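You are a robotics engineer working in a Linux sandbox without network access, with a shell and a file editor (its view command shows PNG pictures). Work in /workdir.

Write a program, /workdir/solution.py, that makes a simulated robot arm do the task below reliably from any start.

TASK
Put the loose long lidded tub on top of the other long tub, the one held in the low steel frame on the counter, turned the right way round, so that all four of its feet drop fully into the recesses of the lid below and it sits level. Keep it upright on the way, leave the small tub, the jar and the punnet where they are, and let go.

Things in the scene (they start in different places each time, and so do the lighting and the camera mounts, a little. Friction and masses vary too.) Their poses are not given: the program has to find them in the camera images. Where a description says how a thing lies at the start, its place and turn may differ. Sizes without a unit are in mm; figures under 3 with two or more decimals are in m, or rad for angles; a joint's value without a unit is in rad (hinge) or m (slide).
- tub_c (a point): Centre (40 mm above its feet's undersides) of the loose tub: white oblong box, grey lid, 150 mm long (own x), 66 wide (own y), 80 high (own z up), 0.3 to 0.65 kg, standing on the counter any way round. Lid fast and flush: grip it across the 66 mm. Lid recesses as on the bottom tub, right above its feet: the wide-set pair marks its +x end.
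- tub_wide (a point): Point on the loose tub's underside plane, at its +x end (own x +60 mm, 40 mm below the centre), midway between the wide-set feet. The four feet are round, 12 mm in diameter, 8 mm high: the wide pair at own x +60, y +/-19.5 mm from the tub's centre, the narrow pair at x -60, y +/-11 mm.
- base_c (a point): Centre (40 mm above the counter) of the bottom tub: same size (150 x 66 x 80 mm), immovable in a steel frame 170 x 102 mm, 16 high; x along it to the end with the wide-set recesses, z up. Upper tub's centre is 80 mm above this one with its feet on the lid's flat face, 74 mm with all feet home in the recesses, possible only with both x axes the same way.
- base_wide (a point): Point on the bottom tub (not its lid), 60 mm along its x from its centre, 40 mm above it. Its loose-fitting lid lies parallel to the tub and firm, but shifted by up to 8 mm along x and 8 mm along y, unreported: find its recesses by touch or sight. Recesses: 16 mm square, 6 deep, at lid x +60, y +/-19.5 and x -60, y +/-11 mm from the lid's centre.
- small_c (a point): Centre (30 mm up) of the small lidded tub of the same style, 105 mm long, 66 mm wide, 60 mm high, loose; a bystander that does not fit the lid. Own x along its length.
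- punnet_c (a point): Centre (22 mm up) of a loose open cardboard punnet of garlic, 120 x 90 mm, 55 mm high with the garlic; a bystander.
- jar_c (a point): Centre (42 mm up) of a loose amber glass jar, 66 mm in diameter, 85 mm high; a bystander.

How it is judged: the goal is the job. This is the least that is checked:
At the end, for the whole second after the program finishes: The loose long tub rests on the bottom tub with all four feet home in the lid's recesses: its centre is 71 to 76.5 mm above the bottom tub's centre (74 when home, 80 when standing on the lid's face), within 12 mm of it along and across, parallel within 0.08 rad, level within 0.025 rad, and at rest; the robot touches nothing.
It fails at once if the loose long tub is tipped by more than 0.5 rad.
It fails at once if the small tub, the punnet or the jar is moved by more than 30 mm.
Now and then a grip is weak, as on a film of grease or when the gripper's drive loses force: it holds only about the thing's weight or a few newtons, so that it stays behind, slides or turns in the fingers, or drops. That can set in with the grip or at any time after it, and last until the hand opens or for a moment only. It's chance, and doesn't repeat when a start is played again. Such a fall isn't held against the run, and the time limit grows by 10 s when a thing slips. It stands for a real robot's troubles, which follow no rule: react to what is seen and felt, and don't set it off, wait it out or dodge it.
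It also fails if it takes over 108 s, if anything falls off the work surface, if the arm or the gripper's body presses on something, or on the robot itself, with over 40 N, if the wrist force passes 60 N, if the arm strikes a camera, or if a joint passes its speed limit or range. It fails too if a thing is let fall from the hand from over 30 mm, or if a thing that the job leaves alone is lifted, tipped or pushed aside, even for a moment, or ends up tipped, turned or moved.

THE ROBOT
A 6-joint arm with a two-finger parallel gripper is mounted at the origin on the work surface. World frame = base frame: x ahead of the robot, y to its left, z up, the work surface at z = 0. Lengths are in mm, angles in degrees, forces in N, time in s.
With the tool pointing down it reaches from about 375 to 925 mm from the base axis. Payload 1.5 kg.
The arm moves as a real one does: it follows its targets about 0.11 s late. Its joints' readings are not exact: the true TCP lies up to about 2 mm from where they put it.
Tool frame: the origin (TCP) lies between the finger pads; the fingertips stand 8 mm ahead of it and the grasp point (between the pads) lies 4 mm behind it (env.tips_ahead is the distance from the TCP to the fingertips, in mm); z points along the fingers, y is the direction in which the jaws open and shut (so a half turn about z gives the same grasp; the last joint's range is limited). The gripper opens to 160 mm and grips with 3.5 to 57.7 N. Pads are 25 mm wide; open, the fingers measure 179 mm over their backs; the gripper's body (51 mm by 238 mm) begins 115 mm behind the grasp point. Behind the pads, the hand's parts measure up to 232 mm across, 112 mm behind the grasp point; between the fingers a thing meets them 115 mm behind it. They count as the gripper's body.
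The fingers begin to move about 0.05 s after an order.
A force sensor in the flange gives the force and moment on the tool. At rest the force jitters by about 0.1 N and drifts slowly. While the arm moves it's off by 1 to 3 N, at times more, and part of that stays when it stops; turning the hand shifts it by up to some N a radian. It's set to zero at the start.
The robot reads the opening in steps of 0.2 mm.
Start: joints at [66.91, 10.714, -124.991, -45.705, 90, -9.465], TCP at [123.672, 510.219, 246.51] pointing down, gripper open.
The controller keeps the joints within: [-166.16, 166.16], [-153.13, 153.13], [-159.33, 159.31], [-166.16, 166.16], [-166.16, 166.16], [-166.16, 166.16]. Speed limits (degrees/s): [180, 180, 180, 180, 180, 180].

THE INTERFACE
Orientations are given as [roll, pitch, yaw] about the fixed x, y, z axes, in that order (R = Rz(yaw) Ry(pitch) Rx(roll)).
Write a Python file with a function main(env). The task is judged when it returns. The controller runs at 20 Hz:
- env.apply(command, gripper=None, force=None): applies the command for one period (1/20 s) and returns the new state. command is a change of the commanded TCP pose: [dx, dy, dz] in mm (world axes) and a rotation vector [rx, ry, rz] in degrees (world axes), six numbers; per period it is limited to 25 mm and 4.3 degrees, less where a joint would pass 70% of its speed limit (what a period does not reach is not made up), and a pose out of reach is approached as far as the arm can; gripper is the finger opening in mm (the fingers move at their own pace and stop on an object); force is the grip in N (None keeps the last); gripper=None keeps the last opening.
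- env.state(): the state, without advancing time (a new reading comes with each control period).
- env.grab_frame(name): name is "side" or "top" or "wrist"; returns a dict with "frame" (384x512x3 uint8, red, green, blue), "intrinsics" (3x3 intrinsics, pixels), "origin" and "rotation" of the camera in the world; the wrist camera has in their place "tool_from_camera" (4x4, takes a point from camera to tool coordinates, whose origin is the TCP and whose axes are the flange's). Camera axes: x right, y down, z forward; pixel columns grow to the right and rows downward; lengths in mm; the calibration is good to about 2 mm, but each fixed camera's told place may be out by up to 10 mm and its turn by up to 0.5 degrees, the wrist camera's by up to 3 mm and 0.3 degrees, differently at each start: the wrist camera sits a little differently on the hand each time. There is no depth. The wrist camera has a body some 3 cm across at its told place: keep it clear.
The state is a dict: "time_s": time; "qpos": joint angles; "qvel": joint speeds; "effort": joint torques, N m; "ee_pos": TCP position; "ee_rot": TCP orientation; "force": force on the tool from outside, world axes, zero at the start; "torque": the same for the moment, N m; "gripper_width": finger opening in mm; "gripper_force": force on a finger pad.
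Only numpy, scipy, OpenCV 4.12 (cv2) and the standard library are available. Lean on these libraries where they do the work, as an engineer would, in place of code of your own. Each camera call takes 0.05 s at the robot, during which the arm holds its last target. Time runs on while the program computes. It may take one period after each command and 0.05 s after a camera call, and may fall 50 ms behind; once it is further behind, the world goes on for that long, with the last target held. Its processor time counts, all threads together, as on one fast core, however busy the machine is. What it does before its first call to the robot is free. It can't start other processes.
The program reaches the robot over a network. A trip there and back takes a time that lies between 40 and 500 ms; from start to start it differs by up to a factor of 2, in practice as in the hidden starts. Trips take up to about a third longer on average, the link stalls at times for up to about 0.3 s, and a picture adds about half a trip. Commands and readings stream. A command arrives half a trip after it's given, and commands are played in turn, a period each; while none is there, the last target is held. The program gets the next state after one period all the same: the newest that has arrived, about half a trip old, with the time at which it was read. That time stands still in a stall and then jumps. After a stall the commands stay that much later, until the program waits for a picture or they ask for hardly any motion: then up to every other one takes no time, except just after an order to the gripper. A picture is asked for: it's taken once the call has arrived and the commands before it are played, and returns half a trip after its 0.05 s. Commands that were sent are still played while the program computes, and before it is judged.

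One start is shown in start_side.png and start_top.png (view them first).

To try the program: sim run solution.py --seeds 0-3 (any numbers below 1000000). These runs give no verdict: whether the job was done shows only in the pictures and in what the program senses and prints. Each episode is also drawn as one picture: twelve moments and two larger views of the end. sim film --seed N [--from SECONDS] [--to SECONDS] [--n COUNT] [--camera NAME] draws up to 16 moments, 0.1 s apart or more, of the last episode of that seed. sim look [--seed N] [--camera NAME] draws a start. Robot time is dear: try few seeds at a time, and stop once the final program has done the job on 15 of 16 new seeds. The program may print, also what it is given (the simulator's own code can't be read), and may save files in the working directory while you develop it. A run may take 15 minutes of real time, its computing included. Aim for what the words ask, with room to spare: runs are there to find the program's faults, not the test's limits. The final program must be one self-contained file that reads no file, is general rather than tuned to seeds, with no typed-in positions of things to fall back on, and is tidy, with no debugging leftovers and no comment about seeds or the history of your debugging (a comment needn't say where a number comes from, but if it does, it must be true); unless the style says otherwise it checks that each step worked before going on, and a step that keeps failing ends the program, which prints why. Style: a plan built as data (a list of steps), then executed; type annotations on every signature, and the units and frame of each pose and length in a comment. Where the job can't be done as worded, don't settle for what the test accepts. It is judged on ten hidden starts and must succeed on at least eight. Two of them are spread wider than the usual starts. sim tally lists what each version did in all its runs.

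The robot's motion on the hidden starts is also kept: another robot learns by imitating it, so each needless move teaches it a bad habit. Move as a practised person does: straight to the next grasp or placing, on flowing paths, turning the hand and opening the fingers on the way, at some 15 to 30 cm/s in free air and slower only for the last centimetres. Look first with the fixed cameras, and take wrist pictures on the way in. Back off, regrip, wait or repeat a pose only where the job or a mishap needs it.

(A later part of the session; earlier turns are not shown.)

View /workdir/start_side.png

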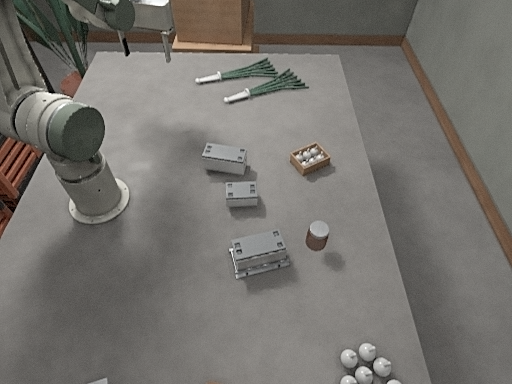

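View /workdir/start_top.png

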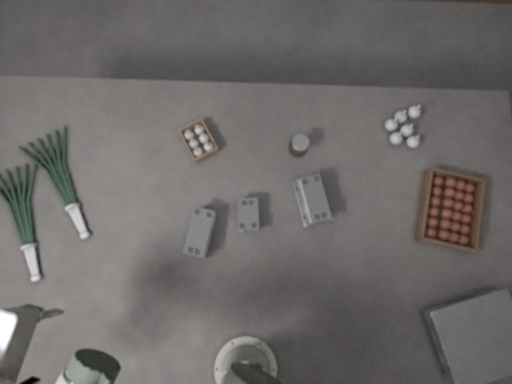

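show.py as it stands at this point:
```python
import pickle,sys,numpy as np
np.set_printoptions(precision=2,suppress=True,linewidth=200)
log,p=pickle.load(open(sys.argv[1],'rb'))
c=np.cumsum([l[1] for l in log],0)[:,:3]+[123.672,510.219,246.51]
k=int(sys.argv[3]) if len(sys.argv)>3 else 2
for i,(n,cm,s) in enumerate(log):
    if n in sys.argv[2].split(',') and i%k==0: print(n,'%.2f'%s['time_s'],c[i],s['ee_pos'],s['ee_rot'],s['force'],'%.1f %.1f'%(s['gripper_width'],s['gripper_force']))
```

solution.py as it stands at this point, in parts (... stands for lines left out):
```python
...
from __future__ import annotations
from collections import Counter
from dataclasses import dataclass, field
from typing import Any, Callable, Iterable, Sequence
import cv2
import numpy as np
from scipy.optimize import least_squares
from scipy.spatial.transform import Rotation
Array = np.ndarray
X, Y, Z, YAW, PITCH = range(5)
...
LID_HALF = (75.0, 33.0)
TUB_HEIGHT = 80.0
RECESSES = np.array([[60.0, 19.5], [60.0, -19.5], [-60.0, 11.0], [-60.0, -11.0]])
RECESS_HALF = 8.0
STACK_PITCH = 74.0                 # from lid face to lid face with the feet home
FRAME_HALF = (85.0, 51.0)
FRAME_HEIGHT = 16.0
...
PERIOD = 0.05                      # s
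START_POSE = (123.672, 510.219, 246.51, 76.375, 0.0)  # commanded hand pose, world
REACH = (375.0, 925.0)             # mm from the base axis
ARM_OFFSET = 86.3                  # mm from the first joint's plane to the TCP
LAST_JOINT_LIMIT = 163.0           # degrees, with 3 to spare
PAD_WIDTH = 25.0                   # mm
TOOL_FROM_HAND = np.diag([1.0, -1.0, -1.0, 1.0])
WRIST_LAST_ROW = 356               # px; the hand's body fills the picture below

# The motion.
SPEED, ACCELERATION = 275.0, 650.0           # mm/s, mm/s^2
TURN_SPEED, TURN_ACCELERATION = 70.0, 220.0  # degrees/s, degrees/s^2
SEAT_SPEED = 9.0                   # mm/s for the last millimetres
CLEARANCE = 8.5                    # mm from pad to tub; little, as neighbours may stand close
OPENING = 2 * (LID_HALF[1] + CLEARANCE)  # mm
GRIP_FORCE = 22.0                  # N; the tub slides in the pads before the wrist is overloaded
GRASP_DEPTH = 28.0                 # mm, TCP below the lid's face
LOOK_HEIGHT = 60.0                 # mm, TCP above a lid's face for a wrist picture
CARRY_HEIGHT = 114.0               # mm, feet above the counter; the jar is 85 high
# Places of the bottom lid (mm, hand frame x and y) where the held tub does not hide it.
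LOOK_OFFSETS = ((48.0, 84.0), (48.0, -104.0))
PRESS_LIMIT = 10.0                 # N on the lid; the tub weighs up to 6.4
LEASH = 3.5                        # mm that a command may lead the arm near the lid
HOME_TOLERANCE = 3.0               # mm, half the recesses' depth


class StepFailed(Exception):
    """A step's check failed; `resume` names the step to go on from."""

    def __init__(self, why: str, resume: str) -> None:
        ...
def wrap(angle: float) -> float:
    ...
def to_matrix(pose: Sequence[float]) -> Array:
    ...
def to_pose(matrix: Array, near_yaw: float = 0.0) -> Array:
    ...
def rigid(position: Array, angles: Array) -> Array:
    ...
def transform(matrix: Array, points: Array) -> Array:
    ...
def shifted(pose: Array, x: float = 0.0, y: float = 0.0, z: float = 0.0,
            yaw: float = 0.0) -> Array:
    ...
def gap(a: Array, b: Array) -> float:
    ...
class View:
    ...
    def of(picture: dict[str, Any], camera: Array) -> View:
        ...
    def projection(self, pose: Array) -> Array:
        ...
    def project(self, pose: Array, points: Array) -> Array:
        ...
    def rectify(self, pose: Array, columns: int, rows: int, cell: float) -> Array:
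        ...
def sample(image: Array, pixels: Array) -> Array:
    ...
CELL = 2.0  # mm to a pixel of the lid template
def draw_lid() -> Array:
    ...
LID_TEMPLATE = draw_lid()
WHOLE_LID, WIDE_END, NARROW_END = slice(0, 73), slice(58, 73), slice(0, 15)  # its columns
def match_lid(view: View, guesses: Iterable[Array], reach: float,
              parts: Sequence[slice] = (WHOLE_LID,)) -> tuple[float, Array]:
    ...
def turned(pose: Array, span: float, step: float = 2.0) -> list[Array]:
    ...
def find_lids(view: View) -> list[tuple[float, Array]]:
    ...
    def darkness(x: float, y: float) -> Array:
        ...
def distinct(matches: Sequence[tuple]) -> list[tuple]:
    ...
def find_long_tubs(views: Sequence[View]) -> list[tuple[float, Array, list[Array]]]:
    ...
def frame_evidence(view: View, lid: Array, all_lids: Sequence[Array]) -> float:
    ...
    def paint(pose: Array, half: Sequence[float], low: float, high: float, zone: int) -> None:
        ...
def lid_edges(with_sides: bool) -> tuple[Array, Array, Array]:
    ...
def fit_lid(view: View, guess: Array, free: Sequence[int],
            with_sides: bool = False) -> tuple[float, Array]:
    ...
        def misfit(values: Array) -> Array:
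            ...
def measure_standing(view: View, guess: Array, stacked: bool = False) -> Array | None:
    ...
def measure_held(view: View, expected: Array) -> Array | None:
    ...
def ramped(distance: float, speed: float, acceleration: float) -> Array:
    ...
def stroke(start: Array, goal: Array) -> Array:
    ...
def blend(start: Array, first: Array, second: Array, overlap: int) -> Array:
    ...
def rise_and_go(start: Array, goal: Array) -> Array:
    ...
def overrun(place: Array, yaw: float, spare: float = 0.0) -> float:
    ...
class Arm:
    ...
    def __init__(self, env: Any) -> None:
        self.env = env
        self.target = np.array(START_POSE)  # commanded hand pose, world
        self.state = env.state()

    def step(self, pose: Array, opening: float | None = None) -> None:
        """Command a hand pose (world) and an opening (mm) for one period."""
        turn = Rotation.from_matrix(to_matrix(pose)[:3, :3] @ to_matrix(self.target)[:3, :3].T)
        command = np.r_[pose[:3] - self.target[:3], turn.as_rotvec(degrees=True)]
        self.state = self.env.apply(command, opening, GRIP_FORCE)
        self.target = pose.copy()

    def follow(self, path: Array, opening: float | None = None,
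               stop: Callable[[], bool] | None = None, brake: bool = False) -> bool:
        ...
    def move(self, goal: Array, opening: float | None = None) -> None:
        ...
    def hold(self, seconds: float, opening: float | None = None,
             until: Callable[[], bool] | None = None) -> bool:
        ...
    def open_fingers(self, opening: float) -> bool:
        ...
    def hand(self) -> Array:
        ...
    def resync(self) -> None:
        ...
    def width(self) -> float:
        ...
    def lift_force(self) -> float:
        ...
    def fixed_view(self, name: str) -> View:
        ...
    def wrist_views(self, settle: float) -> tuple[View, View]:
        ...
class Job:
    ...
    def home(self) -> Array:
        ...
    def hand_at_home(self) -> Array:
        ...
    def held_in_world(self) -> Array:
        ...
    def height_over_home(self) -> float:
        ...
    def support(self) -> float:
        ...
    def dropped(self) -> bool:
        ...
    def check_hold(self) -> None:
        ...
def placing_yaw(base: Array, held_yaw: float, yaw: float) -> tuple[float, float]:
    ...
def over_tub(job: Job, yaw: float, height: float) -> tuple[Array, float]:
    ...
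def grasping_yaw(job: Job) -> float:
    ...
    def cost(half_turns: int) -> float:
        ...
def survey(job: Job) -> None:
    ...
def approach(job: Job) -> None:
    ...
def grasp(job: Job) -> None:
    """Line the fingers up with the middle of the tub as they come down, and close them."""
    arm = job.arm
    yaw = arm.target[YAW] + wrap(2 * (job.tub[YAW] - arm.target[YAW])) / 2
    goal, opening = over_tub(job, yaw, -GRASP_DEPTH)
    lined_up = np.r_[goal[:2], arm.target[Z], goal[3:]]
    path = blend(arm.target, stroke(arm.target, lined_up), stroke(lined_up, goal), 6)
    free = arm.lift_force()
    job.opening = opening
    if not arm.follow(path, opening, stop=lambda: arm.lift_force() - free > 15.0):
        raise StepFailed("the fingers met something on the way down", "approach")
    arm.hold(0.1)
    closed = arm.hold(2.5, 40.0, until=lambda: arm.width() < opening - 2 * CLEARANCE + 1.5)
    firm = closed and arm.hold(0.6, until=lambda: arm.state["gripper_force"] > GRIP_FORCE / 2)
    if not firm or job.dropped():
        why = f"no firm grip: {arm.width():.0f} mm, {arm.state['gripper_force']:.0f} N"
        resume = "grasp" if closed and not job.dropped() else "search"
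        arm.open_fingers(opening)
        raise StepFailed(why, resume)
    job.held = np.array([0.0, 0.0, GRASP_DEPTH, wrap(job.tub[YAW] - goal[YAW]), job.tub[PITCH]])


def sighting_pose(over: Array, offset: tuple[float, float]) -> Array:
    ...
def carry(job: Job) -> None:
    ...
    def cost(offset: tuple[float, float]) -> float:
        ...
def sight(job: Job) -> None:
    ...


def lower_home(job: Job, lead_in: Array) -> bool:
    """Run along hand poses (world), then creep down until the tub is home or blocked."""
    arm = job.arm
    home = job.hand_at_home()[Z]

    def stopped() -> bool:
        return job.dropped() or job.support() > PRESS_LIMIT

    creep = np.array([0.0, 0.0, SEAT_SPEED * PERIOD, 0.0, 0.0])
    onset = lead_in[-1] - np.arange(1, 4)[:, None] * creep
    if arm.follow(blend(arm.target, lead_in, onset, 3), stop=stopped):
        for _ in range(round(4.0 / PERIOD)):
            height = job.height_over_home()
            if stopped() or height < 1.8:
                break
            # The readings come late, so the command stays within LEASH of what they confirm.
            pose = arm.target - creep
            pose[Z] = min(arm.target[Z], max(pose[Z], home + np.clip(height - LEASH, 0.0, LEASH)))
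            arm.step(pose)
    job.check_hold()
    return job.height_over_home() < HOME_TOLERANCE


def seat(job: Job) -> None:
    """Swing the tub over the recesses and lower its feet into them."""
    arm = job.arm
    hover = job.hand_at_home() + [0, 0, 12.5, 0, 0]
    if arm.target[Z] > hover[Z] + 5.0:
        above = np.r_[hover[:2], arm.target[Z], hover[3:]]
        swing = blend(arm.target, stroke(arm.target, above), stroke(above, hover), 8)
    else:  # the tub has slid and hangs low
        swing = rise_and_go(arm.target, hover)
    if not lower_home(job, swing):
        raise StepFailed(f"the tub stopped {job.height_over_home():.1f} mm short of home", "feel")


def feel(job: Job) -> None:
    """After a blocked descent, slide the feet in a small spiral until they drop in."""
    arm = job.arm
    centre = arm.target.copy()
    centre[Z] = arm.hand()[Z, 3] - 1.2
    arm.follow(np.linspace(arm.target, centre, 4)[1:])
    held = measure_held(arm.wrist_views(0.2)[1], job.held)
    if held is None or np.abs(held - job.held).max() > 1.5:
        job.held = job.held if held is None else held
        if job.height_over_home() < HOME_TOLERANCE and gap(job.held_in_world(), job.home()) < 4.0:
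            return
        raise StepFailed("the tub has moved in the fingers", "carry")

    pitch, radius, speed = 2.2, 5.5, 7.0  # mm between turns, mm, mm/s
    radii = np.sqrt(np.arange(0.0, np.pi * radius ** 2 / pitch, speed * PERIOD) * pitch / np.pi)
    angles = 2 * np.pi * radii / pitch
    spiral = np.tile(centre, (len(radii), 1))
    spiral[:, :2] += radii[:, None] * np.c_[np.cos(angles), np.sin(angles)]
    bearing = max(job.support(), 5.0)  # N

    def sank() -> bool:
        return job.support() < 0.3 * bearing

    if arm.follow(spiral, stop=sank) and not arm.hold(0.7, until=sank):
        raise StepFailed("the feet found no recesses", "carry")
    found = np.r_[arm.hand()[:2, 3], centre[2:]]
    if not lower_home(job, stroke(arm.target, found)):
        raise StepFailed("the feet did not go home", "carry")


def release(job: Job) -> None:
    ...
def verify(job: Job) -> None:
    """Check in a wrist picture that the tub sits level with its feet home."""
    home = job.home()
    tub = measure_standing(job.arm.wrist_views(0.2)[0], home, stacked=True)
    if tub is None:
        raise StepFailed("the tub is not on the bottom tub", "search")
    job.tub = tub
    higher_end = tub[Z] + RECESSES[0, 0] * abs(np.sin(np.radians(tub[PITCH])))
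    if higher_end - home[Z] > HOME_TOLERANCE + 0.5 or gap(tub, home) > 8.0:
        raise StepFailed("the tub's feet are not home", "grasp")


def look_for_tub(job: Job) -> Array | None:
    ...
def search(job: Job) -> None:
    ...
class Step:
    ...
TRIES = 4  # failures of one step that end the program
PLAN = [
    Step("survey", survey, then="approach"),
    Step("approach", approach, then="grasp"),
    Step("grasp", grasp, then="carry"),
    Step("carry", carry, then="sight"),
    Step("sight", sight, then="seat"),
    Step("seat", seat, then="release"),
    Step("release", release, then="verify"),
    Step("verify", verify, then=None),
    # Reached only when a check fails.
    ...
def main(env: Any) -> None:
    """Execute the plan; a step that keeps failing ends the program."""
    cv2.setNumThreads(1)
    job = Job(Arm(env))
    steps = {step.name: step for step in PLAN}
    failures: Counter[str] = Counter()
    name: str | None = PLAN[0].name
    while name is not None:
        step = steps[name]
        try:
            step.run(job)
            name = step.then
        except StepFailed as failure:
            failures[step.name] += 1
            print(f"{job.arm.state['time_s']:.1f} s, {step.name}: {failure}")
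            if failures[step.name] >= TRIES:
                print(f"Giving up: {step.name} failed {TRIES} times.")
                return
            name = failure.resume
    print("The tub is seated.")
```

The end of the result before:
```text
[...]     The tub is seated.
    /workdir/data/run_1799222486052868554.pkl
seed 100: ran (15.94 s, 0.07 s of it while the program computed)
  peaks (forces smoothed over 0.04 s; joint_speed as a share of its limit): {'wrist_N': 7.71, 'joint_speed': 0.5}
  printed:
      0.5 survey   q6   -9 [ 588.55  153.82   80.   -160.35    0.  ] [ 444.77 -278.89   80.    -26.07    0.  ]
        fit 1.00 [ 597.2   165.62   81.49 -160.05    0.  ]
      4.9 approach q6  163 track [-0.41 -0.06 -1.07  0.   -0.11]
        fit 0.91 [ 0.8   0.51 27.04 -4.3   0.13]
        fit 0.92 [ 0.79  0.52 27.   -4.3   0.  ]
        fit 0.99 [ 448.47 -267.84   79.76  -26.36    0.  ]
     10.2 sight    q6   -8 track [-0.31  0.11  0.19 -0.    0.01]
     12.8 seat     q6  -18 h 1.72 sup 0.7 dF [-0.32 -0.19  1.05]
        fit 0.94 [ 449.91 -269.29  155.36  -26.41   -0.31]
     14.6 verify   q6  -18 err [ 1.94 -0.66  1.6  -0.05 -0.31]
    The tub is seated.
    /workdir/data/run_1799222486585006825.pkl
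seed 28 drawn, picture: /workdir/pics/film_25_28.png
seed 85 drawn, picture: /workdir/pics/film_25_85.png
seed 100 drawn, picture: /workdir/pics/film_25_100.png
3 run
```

```bash
cd /workdir; python3 show.py data/run_1799222487813079043.pkl carry 3 | head -24; python3 - <<'E'
s=open('solution.py').read()
s=s.replace("HOME_TOLERANCE = 3.0               # mm, half the recesses' depth","HOME_TOLERANCE = 4.0               # mm; a foot on the lid's face stands 6 too high").replace("HOME_TOLERANCE + 0.5","HOME_TOLERANCE")
open('solution.py','w').write(s)
E
```

View /workdir/pics/film_25_28.png

```text
carry 7.25 [ 629.3  -136.59   52.64] [ 629.89 -136.31   52.47] [179.95   0.09 177.09] [0.64 2.17 0.81] 71.1 20.0
carry 7.40 [ 629.3  -136.59   61.02] [ 629.41 -136.67   52.23] [-179.98    0.02  177.05] [ 0.04  1.06 -1.24] 65.9 22.0
carry 7.55 [ 629.3  -136.59   83.08] [ 629.41 -136.69   52.22] [-179.99    0.02  177.05] [-0.09  0.95 -0.46] 65.9 22.0
carry 7.67 [ 629.3  -136.59  114.45] [ 627.9  -136.04   52.38] [179.92  -0.23 177.05] [-0.11  0.92 -5.25] 65.9 22.0
carry 7.84 [ 629.28 -136.58  143.78] [ 626.81 -135.71   65.64] [179.87  -0.41 177.05] [ 0.31  2.14 -7.1 ] 65.9 22.0
carry 8.00 [ 628.23 -135.88  161.24] [ 627.29 -135.85   95.08] [179.92  -0.26 177.05] [-0.25  0.51 -6.28] 65.9 22.0
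carry 8.15 [ 624.37 -133.32  165.94] [ 628.31 -136.19  128.41] [179.99  -0.02 177.05] [-1.2   1.78 -4.85] 65.9 22.0
carry 8.30 [ 618.05 -129.11  166.  ] [ 628.94 -136.4   154.87] [-179.94    0.21  177.54] [-0.43  1.84 -3.09] 65.9 22.0
carry 8.45 [ 611.18 -124.56  166.  ] [ 626.96 -135.69  166.32] [-179.92    0.21 -179.07] [ 0.97  0.64 -4.86] 65.9 22.0
carry 8.60 [ 604.32 -120.    166.  ] [ 620.81 -132.43  166.79] [ 179.98   -0.02 -171.54] [ 0.09  1.62 -5.23] 65.9 22.0
carry 8.74 [ 597.45 -115.44  166.  ] [ 613.84 -127.99  165.93] [ 179.9    -0.12 -162.19] [-0.76  1.19 -4.98] 65.9 22.0
carry 8.88 [ 590.59 -110.88  166.  ] [ 607.96 -123.99  166.2 ] [ 179.91   -0.08 -153.05] [-0.37  1.51 -4.51] 65.9 22.0
carry 9.01 [ 583.73 -106.32  166.  ] [ 601.89 -119.94  166.28] [ 179.91   -0.06 -143.87] [-0.48  1.54 -4.73] 65.9 22.0
carry 9.20 [ 576.86 -101.76  166.  ] [ 593.24 -114.14  166.45] [ 179.91   -0.03 -130.68] [-0.79  1.71 -5.34] 65.9 22.0
carry 9.35 [570.  -97.2 166. ] [ 586.46 -109.6   166.57] [ 179.93   -0.01 -120.35] [-0.44  1.4  -5.  ] 65.9 22.0
carry 9.50 [563.13 -92.64 166.  ] [ 579.67 -105.05  166.68] [ 179.94    0.   -110.03] [-0.81  0.77 -5.74] 65.9 22.0
carry 9.65 [556.27 -88.09 166.  ] [ 572.89 -100.52  166.79] [179.96   0.01 -99.7 ] [-0.83  1.71 -6.2 ] 65.9 22.0
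carry 9.78 [549.41 -83.53 166.  ] [566.87 -96.48 166.89] [179.97   0.01 -90.52] [-1.39  1.35 -5.38] 65.9 22.0
carry 9.93 [542.54 -78.97 166.  ] [560.08 -91.93 166.99] [179.99   0.01 -80.2 ] [-1.81  0.52 -5.14] 65.9 22.0
carry 10.09 [535.68 -74.41 166.  ] [552.92 -87.13 167.1 ] [-180.      0.01  -69.3 ] [-1.14  0.94 -4.41] 65.9 22.0
carry 10.24 [528.81 -69.85 166.  ] [546.15 -82.59 167.2 ] [-179.99   -0.01  -58.97] [-1.16 -1.16 -5.59] 65.9 22.0
carry 10.35 [522.49 -65.65 166.  ] [541.25 -79.31 167.26] [-179.98   -0.02  -51.51] [-1.75 -0.98 -5.24] 65.9 22.0
carry 10.54 [518.63 -63.09 166.  ] [532.59 -73.5  167.39] [-179.98   -0.04  -38.32] [-1.21 -0.52 -6.28] 65.9 22.0
carry 10.69 [517.58 -62.39 166.  ] [525.85 -68.98 167.46] [-179.98   -0.05  -28.16] [-0.33 -0.6  -5.94] 65.9 22.0
```

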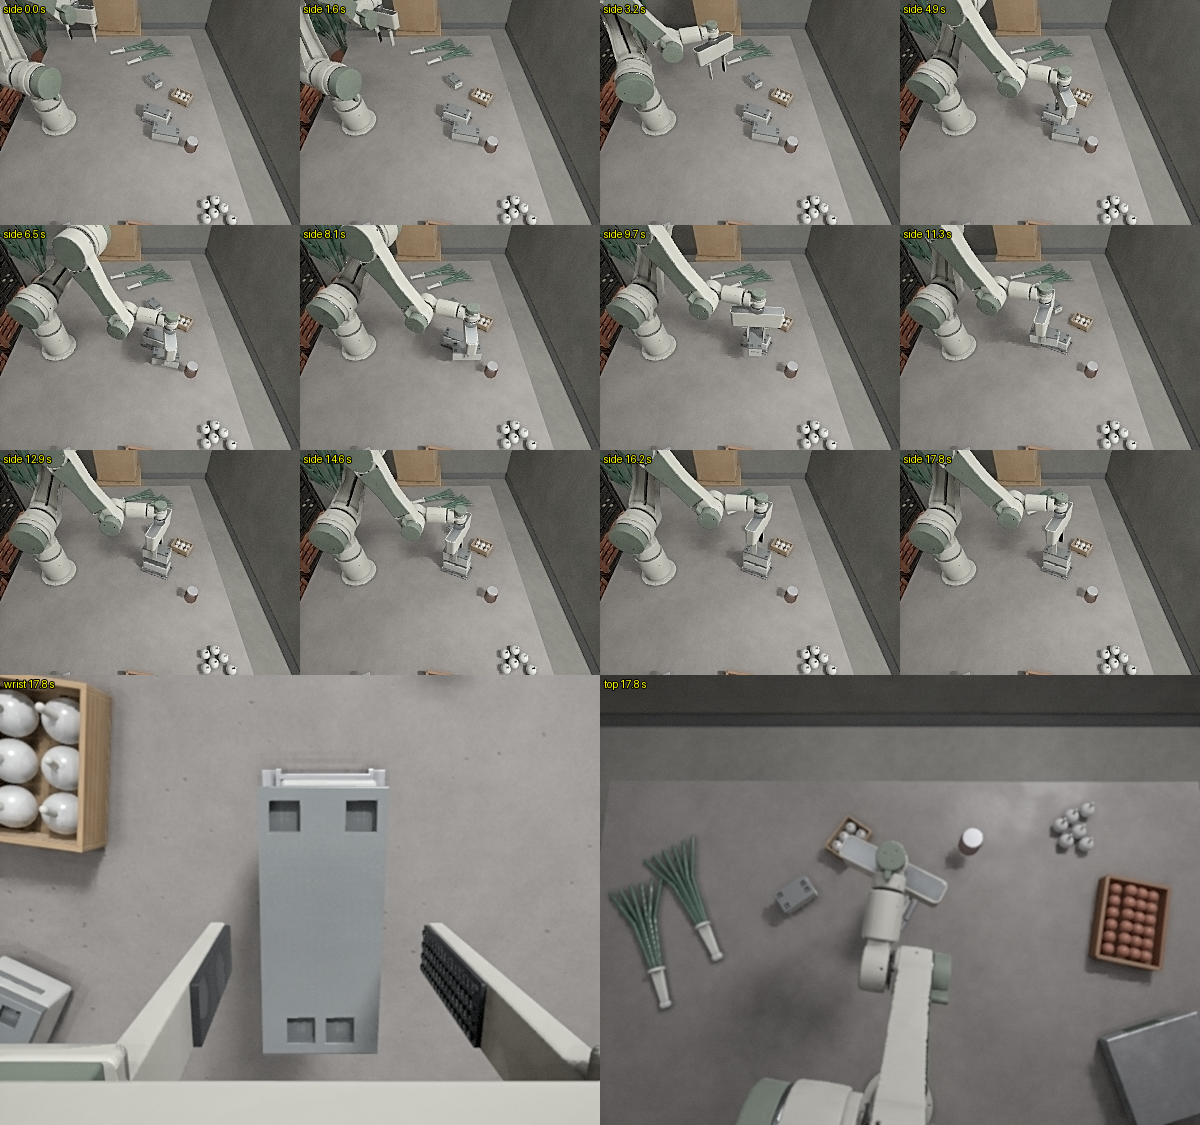

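```bash
cd /workdir; python3 - <<'E'
s=open('solution.py').read()
def rep(a,b):
    global s
    assert s.count(a)==1,(s.count(a),a); s=s.replace(a,b)
rep('''        self.state = self.env.apply(command, opening, GRIP_FORCE)
''','''        if opening is None or opening == self.opening:
            self.state = self.env.apply(command)
        else:
            self.state = self.env.apply(command, opening, GRIP_FORCE)
            self.opening = opening
''')
rep("        self.state = env.state()\n","        self.opening: float | None = None   # last order to the gripper, mm\n        self.state = env.state()\n")
rep('''    print("The tub is seated.")''','''    print(f"The tub is seated, its lid {job.tub[Z] - job.base[Z]:.1f} mm above the bottom tub's.")''')
rep("GRIP_FORCE = 22.0                  # N; the tub slides in the pads before the wrist is overloaded","GRIP_FORCE = 22.0                  # N; moderate, so that the pads yield in a collision")
rep("arm.hold(2.5, 40.0, until","arm.hold(2.5, CLOSED, until")
rep("GRIP_FORCE = 22","CLOSED = 40.0                      # mm; the fingers get this far only without the tub\nGRIP_FORCE = 22")
rep('''    def stopped() -> bool:
''','''    def stopped() -> bool:
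        """Whether the tub is gone or pressed against something."""
''')
rep('''    def sank() -> bool:
''','''    def sank() -> bool:
        """Whether the lid has ceased to bear the tub."""
''')
rep("    pitch, radius, speed = 2.2, 5.5, 7.0  # mm between turns, mm, mm/s","    spacing, radius, speed = 2.2, 5.5, 7.0  # mm between turns, mm, mm/s")
rep("radius ** 2 / pitch, speed * PERIOD) * pitch / np.pi)","radius ** 2 / spacing, speed * PERIOD) * spacing / np.pi)")
rep("radii / pitch","radii / spacing")
rep("    hover = job.hand_at_home() + [0, 0, 12.5, 0, 0]","    hover = job.hand_at_home() + [0, 0, HOVER_HEIGHT, 0, 0]")
rep("# Places of the bottom","HOVER_HEIGHT = 12.5                # mm above home at which the slow descent begins\n# Places of the bottom")
open('solution.py','w').write(s)
E
awk 'length>100{print FILENAME": "FNR}' solution.py; sed -n '1,75p;290,760p' solution.py
```

```text
"""Stack the loose long tub on the framed one, with its feet in the lid's recesses.

The fixed cameras find both lids by their recesses. One wrist picture on the way to the
grasp refines the loose tub. A second, on the way to the placing, shows the held tub and
the bottom lid together, so most of the camera's mounting error cancels.

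Lengths are in mm, angles in degrees, forces in N and times in s. Frames:
  world  the robot's base: x ahead, y left, z up, the counter at z = 0
  tool   origin at the TCP, z along the fingers, y along the jaws' travel
  lid    origin in the middle of a lid's face, x towards the wide-set recesses, z up
A "pose" is [x, y, z, yaw, pitch], turned by Rz(yaw) Ry(pitch). In a hand pose, pitch 0
means fingers down. The "hand" frame is the frame of that pose: the tool frame turned half
round its x axis, so that z points up.
"""
from __future__ import annotations

from collections import Counter
from dataclasses import dataclass, field
from typing import Any, Callable, Iterable, Sequence

import cv2
import numpy as np
from scipy.optimize import least_squares
from scipy.spatial.transform import Rotation

Array = np.ndarray
X, Y, Z, YAW, PITCH = range(5)

# The tubs (mm, lid frame).
LID_HALF = (75.0, 33.0)
TUB_HEIGHT = 80.0
RECESSES = np.array([[60.0, 19.5], [60.0, -19.5], [-60.0, 11.0], [-60.0, -11.0]])
RECESS_HALF = 8.0
STACK_PITCH = 74.0                 # from lid face to lid face with the feet home
FRAME_HALF = (85.0, 51.0)
FRAME_HEIGHT = 16.0

# The robot.
PERIOD = 0.05                      # s
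START_POSE = (123.672, 510.219, 246.51, 76.375, 0.0)  # commanded hand pose, world
REACH = (375.0, 925.0)             # mm from the base axis
ARM_OFFSET = 86.3                  # mm from the first joint's plane to the TCP
LAST_JOINT_LIMIT = 163.0           # degrees, with 3 to spare
PAD_WIDTH = 25.0                   # mm
TOOL_FROM_HAND = np.diag([1.0, -1.0, -1.0, 1.0])
WRIST_LAST_ROW = 356               # px; the hand's body fills the picture below

# The motion.
SPEED, ACCELERATION = 275.0, 650.0           # mm/s, mm/s^2
TURN_SPEED, TURN_ACCELERATION = 70.0, 220.0  # degrees/s, degrees/s^2
SEAT_SPEED = 9.0                   # mm/s for the last millimetres
CLEARANCE = 8.5                    # mm from pad to tub; little, as neighbours may stand close
OPENING = 2 * (LID_HALF[1] + CLEARANCE)  # mm
CLOSED = 40.0                      # mm; the fingers get this far only without the tub
GRIP_FORCE = 22.0                  # N; moderate, so that the pads yield in a collision
GRASP_DEPTH = 28.0                 # mm, TCP below the lid's face
LOOK_HEIGHT = 60.0                 # mm, TCP above a lid's face for a wrist picture
CARRY_HEIGHT = 114.0               # mm, feet above the counter; the jar is 85 high
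HOVER_HEIGHT = 12.5                # mm above home at which the slow descent begins
# Places of the bottom lid (mm, hand frame x and y) where the held tub does not hide it.
LOOK_OFFSETS = ((48.0, 84.0), (48.0, -104.0))
PRESS_LIMIT = 10.0                 # N on the lid; the tub weighs up to 6.4
LEASH = 3.5                        # mm that a command may lead the arm near the lid
HOME_TOLERANCE = 4.0               # mm; a foot on the lid's face stands 6 too high


class StepFailed(Exception):
    """A step's check failed; `resume` names the step to go on from."""

    def __init__(self, why: str, resume: str) -> None:
        super().__init__(why)
        self.resume = resume


# ---------------------------------------------------------------- geometry
                 for side in (-1, 1) for x in np.linspace(-70, 70, 36)]
    table = np.array(rows, float)
    return table[:, :3], table[:, 3:6], table[:, 6] > 0


def fit_lid(view: View, guess: Array, free: Sequence[int],
            with_sides: bool = False) -> tuple[float, Array]:
    """Fit the `free` parts of a lid's pose to the edges in a wrist picture.

    Returns the share of the edge points in view that agree, and the pose.
    """
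    points, normals, is_rim = lid_edges(with_sides)
    face = np.median(sample(view.grey, view.project(guess, points - 3.0 * normals)[None]))
    smooth = cv2.GaussianBlur(np.exp(view.grey - face), (0, 0), 0.6)
    pose, share = guess.copy(), 0.0
    for reach in (5.0, 3.0, 2.0, 1.5):  # px to either side of an edge
        pixels = view.project(pose, points)
        along = view.project(pose, points + np.cross([0, 0, 1], normals)) - pixels
        across = along[:, ::-1] * [-1, 1] / np.linalg.norm(along, axis=1, keepdims=True)
        steps = np.arange(-reach, reach + 0.05, 0.1)
        line = pixels[:, None] + steps[None, :, None] * across[:, None]
        drop = (sample(smooth, line - 0.7 * across[:, None])
                - sample(smooth, line + 0.7 * across[:, None]))
        drop = np.where(is_rim[:, None], drop, abs(drop))
        peak = drop.argmax(axis=1)
        in_view = np.all((pixels > 4) & (pixels < [smooth.shape[1] - 5, WRIST_LAST_ROW]), axis=1)
        used = in_view & (drop.max(axis=1) > 0.025) & (peak > 0) & (peak < len(steps) - 1)
        if used.sum() < 20:
            return 0.0, guess
        edge = line[np.arange(len(peak)), peak][used]

        def misfit(values: Array) -> Array:
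            """The distances (px) between the model's edges and those found."""
            trial = pose.copy()
            trial[list(free)] = values
            return np.sum((view.project(trial, points[used]) - edge) * across[used], axis=1)

        result = least_squares(misfit, pose[list(free)], loss="cauchy", f_scale=reach / 3,
                               x_scale=1.0, max_nfev=8)
        pose[list(free)] = result.x
        share = float(np.sum(abs(result.fun) < 0.8) / max(in_view.sum(), 80))
    return share, pose


def measure_standing(view: View, guess: Array, stacked: bool = False) -> Array | None:
    """The world pose of a lid near a guess, from the wrist; a stacked tub may be tilted."""
    _, pose = match_lid(view, turned(guess, 7.5, 1.5), 28.0, (WIDE_END, NARROW_END))
    share, pose = fit_lid(view, pose, (X, Y, Z, YAW, PITCH) if stacked else (X, Y, Z, YAW), stacked)
    return pose if share > 0.5 and abs(pose[Z] - guess[Z]) < 15.0 else None


def measure_held(view: View, expected: Array) -> Array | None:
    """The held lid's pose in the hand frame, allowing for its having slid or turned."""
    near_end = WIDE_END if abs(wrap(expected[YAW])) < 90.0 else NARROW_END
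    everything = (X, Y, Z, YAW, PITCH)
    share, pose = fit_lid(view, match_lid(view, [expected], 8.0, [near_end])[1], everything, True)
    if share < 0.7:
        fits = [(share, pose)]
        for pitch in (0.0, -7.0, 7.0, -15.0, 15.0):
            guesses = [expected + [0, 0, slide, 0, pitch] for slide in np.arange(-48, 25, 4)]
            fits.append(fit_lid(view, match_lid(view, guesses, 20.0, [near_end])[1],
                                everything, True))
        skew = wrap(2 * expected[YAW]) / 2  # a tub taken askew may have squared up in the pads
        for turn in np.arange(1.5, abs(skew) + 1.5, 1.5):
            guess = expected - [0, 0, 0, np.sign(skew) * turn, 0]
            fits.append(fit_lid(view, match_lid(view, [guess], 12.0, [near_end])[1],
                                everything, True))
        share, pose = max(fits, key=lambda fit: fit[0])
    if abs(pose[PITCH] - expected[PITCH]) < 0.9:  # degrees; no more than the fit's own noise
        share, pose = fit_lid(view, np.r_[pose[:PITCH], expected[PITCH]], (X, Y, Z, YAW), True)
    return pose if share > 0.45 else None


# ---------------------------------------------------------------- motion

def ramped(distance: float, speed: float, acceleration: float) -> Array:
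    """Progress (0 to 1) after each period of a move with sinusoidal speed ramps."""
    distance = max(distance, 1e-6)
    ramp = min(np.pi * speed / (2 * acceleration), np.sqrt(np.pi * distance / (2 * acceleration)))
    duration = max(distance / speed, ramp) + ramp
    count = int(np.ceil(duration / PERIOD))
    times = (np.arange(count) + 0.5) * duration / count
    rate = np.sin(np.pi / 2 * np.minimum(np.minimum(times, duration - times) / ramp, 1.0)) ** 2
    return np.cumsum(rate) / rate.sum()


def stroke(start: Array, goal: Array) -> Array:
    """Hand poses (world), one a period, on a line that bows out where it nears the base."""
    change = goal - start
    progress = max(ramped(np.linalg.norm(change[:3]), SPEED, ACCELERATION),
                   ramped(np.linalg.norm(change[3:]), TURN_SPEED, TURN_ACCELERATION), key=len)
    path = start + progress[:, None] * change
    middle = (start + goal)[:2] / 2
    bow = 4 * progress[:, None] * (1 - progress[:, None]) * middle / np.linalg.norm(middle)
    nearest = min(REACH[0] + 35.0, np.linalg.norm(start[:2]), np.linalg.norm(goal[:2])) - 1.0
    for size in np.arange(0.0, 300.0, 5.0):  # mm
        if np.linalg.norm(path[:, :2] + size * bow, axis=1).min() >= nearest:
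            break
    path[:, :2] += size * bow
    return path


def blend(start: Array, first: Array, second: Array, overlap: int) -> Array:
    """One path from two in a row, the second begun `overlap` periods before the first ends."""
    overlap = min(overlap, len(first), len(second))
    moves = np.zeros((len(first) + len(second) - overlap, 5))
    moves[:len(first)] += np.diff(first, axis=0, prepend=[start])
    moves[-len(second):] += np.diff(second, axis=0, prepend=first[-1:])
    return start + np.cumsum(moves, axis=0)


def rise_and_go(start: Array, goal: Array) -> Array:
    """Hand poses (world) that gain any height first and round the corner towards the goal."""
    if goal[Z] < start[Z] + 5.0:
        return stroke(start, goal)
    corner = np.r_[start[:2], goal[Z], start[3:]]
    return blend(start, stroke(start, corner), stroke(corner, goal), 8)


def overrun(place: Array, yaw: float, spare: float = 0.0) -> float:
    """The turn (degrees) that brings a hand's yaw at a place (world) within the joint's range."""
    bearing = np.arctan2(place[Y], place[X]) - np.arcsin(ARM_OFFSET / np.linalg.norm(place[:2]))
    joint = float(np.degrees(bearing)) - yaw
    return joint - float(np.clip(joint, spare - LAST_JOINT_LIMIT, LAST_JOINT_LIMIT - spare))


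class Arm:
    """The robot, with the record of its commanded hand pose."""

    def __init__(self, env: Any) -> None:
        self.env = env
        self.target = np.array(START_POSE)  # commanded hand pose, world
        self.opening: float | None = None   # last order to the gripper, mm
        self.state = env.state()

    def step(self, pose: Array, opening: float | None = None) -> None:
        """Command a hand pose (world) and an opening (mm) for one period."""
        turn = Rotation.from_matrix(to_matrix(pose)[:3, :3] @ to_matrix(self.target)[:3, :3].T)
        command = np.r_[pose[:3] - self.target[:3], turn.as_rotvec(degrees=True)]
        if opening is None or opening == self.opening:
            self.state = self.env.apply(command)
        else:
            self.state = self.env.apply(command, opening, GRIP_FORCE)
            self.opening = opening
        self.target = pose.copy()

    def follow(self, path: Array, opening: float | None = None,
               stop: Callable[[], bool] | None = None, brake: bool = False) -> bool:
        """Run along hand poses (world); False if `stop` ended it, gently if `brake` is set."""
        for index, pose in enumerate(path):
            self.step(pose, opening)
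            if stop is not None and stop():
                moves = np.diff(path[index:index + 6], axis=0) if brake else []
                for move, share in zip(moves, (0.85, 0.65, 0.45, 0.25, 0.1)):
                    self.step(self.target + share * move)
                return False
        return True

    def move(self, goal: Array, opening: float | None = None) -> None:
        """Go to a hand pose (world), setting the opening (mm) on the way."""
        self.follow(rise_and_go(self.target, goal), opening)

    def hold(self, seconds: float, opening: float | None = None,
             until: Callable[[], bool] | None = None) -> bool:
        """Stand still, at most `seconds` long; True if `until` ended the wait."""
        for _ in range(round(seconds / PERIOD)):
            self.step(self.target, opening)
            if until is not None and until():
                return True
        return False

    def open_fingers(self, opening: float) -> bool:
        """Open the fingers (mm); True once they are seen to have left the tub's sides."""
        return self.hold(2.0, opening, until=lambda: self.width() > opening - 1.4 * CLEARANCE)

    def hand(self) -> Array:
        """The measured 4x4 transform (mm) from hand to world."""
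        return rigid(self.state["ee_pos"], self.state["ee_rot"]) @ TOOL_FROM_HAND

    def resync(self) -> None:
        """At rest in free air, correct the record if the controller has cut a move short."""
        error = to_pose(self.hand(), self.target[YAW]) - self.target
        if np.linalg.norm(error[:3]) > 2.5:
            self.target[:3] += error[:3]
        if abs(error[YAW]) > 0.3:
            self.target[YAW] += error[YAW]

    def width(self) -> float:
        """The measured opening, mm."""
        return float(self.state["gripper_width"])

    def lift_force(self) -> float:
        """The upward force (N) on the tool."""
        return float(self.state["force"][Z])

    def fixed_view(self, name: str) -> View:
        """A fixed camera's picture, in the world frame."""
        picture = self.env.grab_frame(name)
        self.state = self.env.state()
        return View.of(picture, rigid(picture["origin"], picture["rotation"]))

    def wrist_views(self, settle: float) -> tuple[View, View]:
        """One wrist picture after `settle` seconds, in the world and in the hand frame."""
        self.hold(settle)
        picture = self.env.grab_frame("wrist")
        self.state = self.env.state()
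        in_hand = View.of(picture, TOOL_FROM_HAND @ np.asarray(picture["tool_from_camera"]))
        in_world = View(in_hand.colour, in_hand.grey, in_hand.intrinsics,
                        self.hand() @ in_hand.camera)
        return in_world, in_hand


# ---------------------------------------------------------------- the steps

@dataclass
class Job:
    """What is known of the scene. Poses are those of lids, in the world unless noted."""
    arm: Arm
    tub: Array = field(default_factory=lambda: np.zeros(5))
    base: Array = field(default_factory=lambda: np.zeros(5))
    held: Array = field(default_factory=lambda: np.zeros(5))  # the loose tub, hand frame
    opening: float = OPENING    # mm between the pads that clears the tub as it was grasped
    base_refined: bool = False  # the fixed cameras' error has been taken out of `base`
    hanging_force: float = 0.0  # N upward on the tool while the tub hangs free

    def home(self) -> Array:
        """The loose tub's lid (world) when the job is done."""
        return shifted(self.base, z=STACK_PITCH)

    def hand_at_home(self) -> Array:
        """The hand pose (world) that puts the held tub's feet home."""
        hand = to_matrix(self.home()) @ np.linalg.inv(to_matrix(self.held))
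        return to_pose(hand, self.arm.target[YAW])

    def held_in_world(self) -> Array:
        """The held tub's lid (world) by the arm's readings."""
        return to_pose(self.arm.hand() @ to_matrix(self.held))

    def height_over_home(self) -> float:
        """How far (mm) the held tub is above its place with the feet home."""
        return float(self.held_in_world()[Z] - self.home()[Z])

    def support(self) -> float:
        """The force (N) with which something below bears on the held tub."""
        return self.arm.lift_force() - self.hanging_force

    def dropped(self) -> bool:
        """Whether the fingers have closed on nothing."""
        return self.arm.width() < 2 * LID_HALF[1] - 6.0

    def check_hold(self) -> None:
        """Fail the step if the tub has left the fingers."""
        if self.dropped():
            raise StepFailed("the tub slipped out of the fingers", "search")


def placing_yaw(base: Array, held_yaw: float, yaw: float) -> tuple[float, float]:
    """The cost of the best turn from a hand's `yaw` to the placing, and its end (world)."""
    options = yaw + wrap(base[YAW] - held_yaw - yaw) + np.array([-360.0, 0.0, 360.0])
    return min((abs(end - yaw) + 1000.0 * abs(overrun(base, end, spare=4.0)), end)
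               for end in options)


def over_tub(job: Job, yaw: float, height: float) -> tuple[Array, float]:
    """The hand pose (world) `height` mm above the loose tub's lid, and the opening (mm).

    Where the last joint cannot quite reach `yaw`, the hand takes the tub a little askew.
    """
    skew = overrun(job.tub, yaw)
    angle = np.radians(min(abs(skew), 30.0))
    span = (2 * LID_HALF[1] + PAD_WIDTH * np.sin(angle)) / np.cos(angle)
    return np.r_[job.tub[:2], job.tub[Z] + height, yaw + skew, 0.0], float(span + 2 * CLEARANCE)


def grasping_yaw(job: Job) -> float:
    """The hand's yaw (world) along the loose tub that makes for the least turning in all."""
    def cost(half_turns: int) -> float:
        """Degrees of turning, with a heavy charge on leaving the last joint's range."""
        yaw = wrap(job.tub[YAW]) + 180.0 * half_turns
        return (0.5 * abs(yaw - job.arm.target[YAW]) + 50.0 * abs(overrun(job.tub, yaw))
                + placing_yaw(job.base, 180.0 * half_turns, yaw)[0])

    return wrap(job.tub[YAW]) + 180.0 * min(range(-2, 3), key=cost)


def survey(job: Job) -> None:
    """Find the two long tubs with the fixed cameras and tell which one is in the frame."""
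    views = [job.arm.fixed_view(name) for name in ("top", "side")]
    tubs = find_long_tubs(views)[:2]
    if len(tubs) < 2 or tubs[1][0] < 0.65:
        raise StepFailed("the fixed cameras do not show two long tubs", "survey")
    evidence = np.array([[frame_evidence(view, tub[2][index], [other[2][index] for other in tubs])
                          for index, view in enumerate(views)] for tub in tubs])
    framed = int(np.nansum(evidence[1] - evidence[0]) > 0)
    job.base, job.tub = tubs[framed][1], tubs[1 - framed][1]


def approach(job: Job) -> None:
    """Go over the loose tub, turning and narrowing the hand, and measure the tub from there."""
    job.arm.move(*over_tub(job, grasping_yaw(job), LOOK_HEIGHT))
    tub = measure_standing(job.arm.wrist_views(0.15)[0], job.tub)
    job.arm.resync()
    if tub is None:
        raise StepFailed("the wrist camera does not show the loose tub", "search")
    if not job.base_refined:
        job.base[:2] += tub[:2] - job.tub[:2]
        job.base_refined = True
    job.tub = tub


def grasp(job: Job) -> None:
    """Line the fingers up with the middle of the tub as they come down, and close them."""
    arm = job.arm
    yaw = arm.target[YAW] + wrap(2 * (job.tub[YAW] - arm.target[YAW])) / 2
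    goal, opening = over_tub(job, yaw, -GRASP_DEPTH)
    lined_up = np.r_[goal[:2], arm.target[Z], goal[3:]]
    path = blend(arm.target, stroke(arm.target, lined_up), stroke(lined_up, goal), 6)
    free = arm.lift_force()
    job.opening = opening
    if not arm.follow(path, opening, stop=lambda: arm.lift_force() - free > 15.0):
        raise StepFailed("the fingers met something on the way down", "approach")
    arm.hold(0.1)
    closed = arm.hold(2.5, CLOSED, until=lambda: arm.width() < opening - 2 * CLEARANCE + 1.5)
    firm = closed and arm.hold(0.6, until=lambda: arm.state["gripper_force"] > GRIP_FORCE / 2)
    if not firm or job.dropped():
        why = f"no firm grip: {arm.width():.0f} mm, {arm.state['gripper_force']:.0f} N"
        resume = "grasp" if closed and not job.dropped() else "search"
        arm.open_fingers(opening)
        raise StepFailed(why, resume)
    job.held = np.array([0.0, 0.0, GRASP_DEPTH, wrap(job.tub[YAW] - goal[YAW]), job.tub[PITCH]])


def sighting_pose(over: Array, offset: tuple[float, float]) -> Array:
    """A reachable hand pose (world) with the point `over` (world) near `offset` (mm, hand)."""
    x, y = offset
    skew = overrun(shifted(over, -x, -y), over[YAW])
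    wider = np.sign(y) * RECESSES[0, 0] * abs(np.sin(np.radians(skew)))
    pose = shifted(shifted(over, yaw=skew), -x, -y - wider)
    pose[:2] *= max(1.0, (REACH[0] + 3.0) / np.linalg.norm(pose[:2]))
    pose[YAW] += overrun(pose, pose[YAW])
    return pose


def carry(job: Job) -> None:
    """Lift the tub clear and take it to just short of the bottom tub, turning on the way."""
    arm = job.arm
    _, yaw = placing_yaw(job.base, job.held[YAW], arm.target[YAW])
    over = np.r_[job.base[:2], CARRY_HEIGHT + TUB_HEIGHT - job.held[Z], yaw, 0.0]

    def cost(offset: tuple[float, float]) -> float:
        """The way (mm) to a sighting pose, with a charge for its being off the ideal one."""
        pose = sighting_pose(over, offset)
        return gap(pose, arm.target) + 8.0 * gap(shifted(pose, *offset), over)

    goal = sighting_pose(over, min(LOOK_OFFSETS, key=cost))
    arm.follow(rise_and_go(arm.target, goal), stop=job.dropped, brake=True)
    job.check_hold()


def sight(job: Job) -> None:
    """Measure the held tub and the bottom lid in one wrist picture."""
    in_world, in_hand = job.arm.wrist_views(0.25)
    job.arm.resync()
    job.check_hold()
    held = measure_held(in_hand, job.held)
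    if held is None:
        raise StepFailed("the wrist camera does not show the held tub", "sight")
    base = measure_standing(in_world, job.base)
    if base is None:
        raise StepFailed("the wrist camera does not show the bottom lid", "sight")
    job.held, job.base = held, base
    job.hanging_force = job.arm.lift_force()


def lower_home(job: Job, lead_in: Array) -> bool:
    """Run along hand poses (world), then creep down until the tub is home or blocked."""
    arm = job.arm
    home = job.hand_at_home()[Z]

    def stopped() -> bool:
        """Whether the tub is gone or pressed against something."""
        return job.dropped() or job.support() > PRESS_LIMIT

    creep = np.array([0.0, 0.0, SEAT_SPEED * PERIOD, 0.0, 0.0])
    onset = lead_in[-1] - np.arange(1, 4)[:, None] * creep
    if arm.follow(blend(arm.target, lead_in, onset, 3), stop=stopped):
        for _ in range(round(4.0 / PERIOD)):
            height = job.height_over_home()
            if stopped() or height < 1.8:
                break
            # The readings come late, so the command stays within LEASH of what they confirm.
            pose = arm.target - creep
            pose[Z] = min(arm.target[Z], max(pose[Z], home + np.clip(height - LEASH, 0.0, LEASH)))
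            arm.step(pose)
    job.check_hold()
    return job.height_over_home() < HOME_TOLERANCE


def seat(job: Job) -> None:
    """Swing the tub over the recesses and lower its feet into them."""
    arm = job.arm
    hover = job.hand_at_home() + [0, 0, HOVER_HEIGHT, 0, 0]
    if arm.target[Z] > hover[Z] + 5.0:
        above = np.r_[hover[:2], arm.target[Z], hover[3:]]
        swing = blend(arm.target, stroke(arm.target, above), stroke(above, hover), 8)
    else:  # the tub has slid and hangs low
        swing = rise_and_go(arm.target, hover)
    if not lower_home(job, swing):
        raise StepFailed(f"the tub stopped {job.height_over_home():.1f} mm short of home", "feel")


def feel(job: Job) -> None:
    """After a blocked descent, slide the feet in a small spiral until they drop in."""
    arm = job.arm
    centre = arm.target.copy()
    centre[Z] = arm.hand()[Z, 3] - 1.2
    arm.follow(np.linspace(arm.target, centre, 4)[1:])
    held = measure_held(arm.wrist_views(0.2)[1], job.held)
    if held is None or np.abs(held - job.held).max() > 1.5:
        job.held = job.held if held is None else held
        if job.height_over_home() < HOME_TOLERANCE and gap(job.held_in_world(), job.home()) < 4.0:
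            return
        raise StepFailed("the tub has moved in the fingers", "carry")

    spacing, radius, speed = 2.2, 5.5, 7.0  # mm between turns, mm, mm/s
    radii = np.sqrt(np.arange(0.0, np.pi * radius ** 2 / spacing, speed * PERIOD) * spacing / np.pi)
    angles = 2 * np.pi * radii / spacing
    spiral = np.tile(centre, (len(radii), 1))
    spiral[:, :2] += radii[:, None] * np.c_[np.cos(angles), np.sin(angles)]
    bearing = max(job.support(), 5.0)  # N

    def sank() -> bool:
        """Whether the lid has ceased to bear the tub."""
        return job.support() < 0.3 * bearing

    if arm.follow(spiral, stop=sank) and not arm.hold(0.7, until=sank):
        raise StepFailed("the feet found no recesses", "carry")
    found = np.r_[arm.hand()[:2, 3], centre[2:]]
    if not lower_home(job, stroke(arm.target, found)):
        raise StepFailed("the feet did not go home", "carry")


def release(job: Job) -> None:
    """Let go and rise clear of the tub."""
    arm = job.arm
    if not arm.open_fingers(job.opening):
        raise StepFailed("the fingers did not open", "release")
    arm.follow(stroke(arm.target, np.r_[arm.target[:2], job.home()[Z] + 40.0, arm.target[3:]]))


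def verify(job: Job) -> None:
    """Check in a wrist picture that the tub sits level with its feet home."""
    home = job.home()
    tub = measure_standing(job.arm.wrist_views(0.2)[0], home, stacked=True)
    if tub is None:
        raise StepFailed("the tub is not on the bottom tub", "search")
    job.tub = tub
    higher_end = tub[Z] + RECESSES[0, 0] * abs(np.sin(np.radians(tub[PITCH])))
    if higher_end - home[Z] > HOME_TOLERANCE or gap(tub, home) > 8.0:
        raise StepFailed("the tub's feet are not home", "grasp")


def look_for_tub(job: Job) -> Array | None:
    """The loose tub's lid (world): first where it may have been left, then anywhere."""
    arm = job.arm
    view = arm.wrist_views(0.25)[0]
    below = np.r_[arm.target[:2], TUB_HEIGHT, arm.target[YAW] + job.held[YAW], 0.0]
    for guess, stacked in ((job.tub, False), (below, False), (job.home(), True)):
        tub = measure_standing(view, guess, stacked)
        if tub is not None and np.linalg.norm((tub - job.base)[:3]) > 55.0:
            return tub
```

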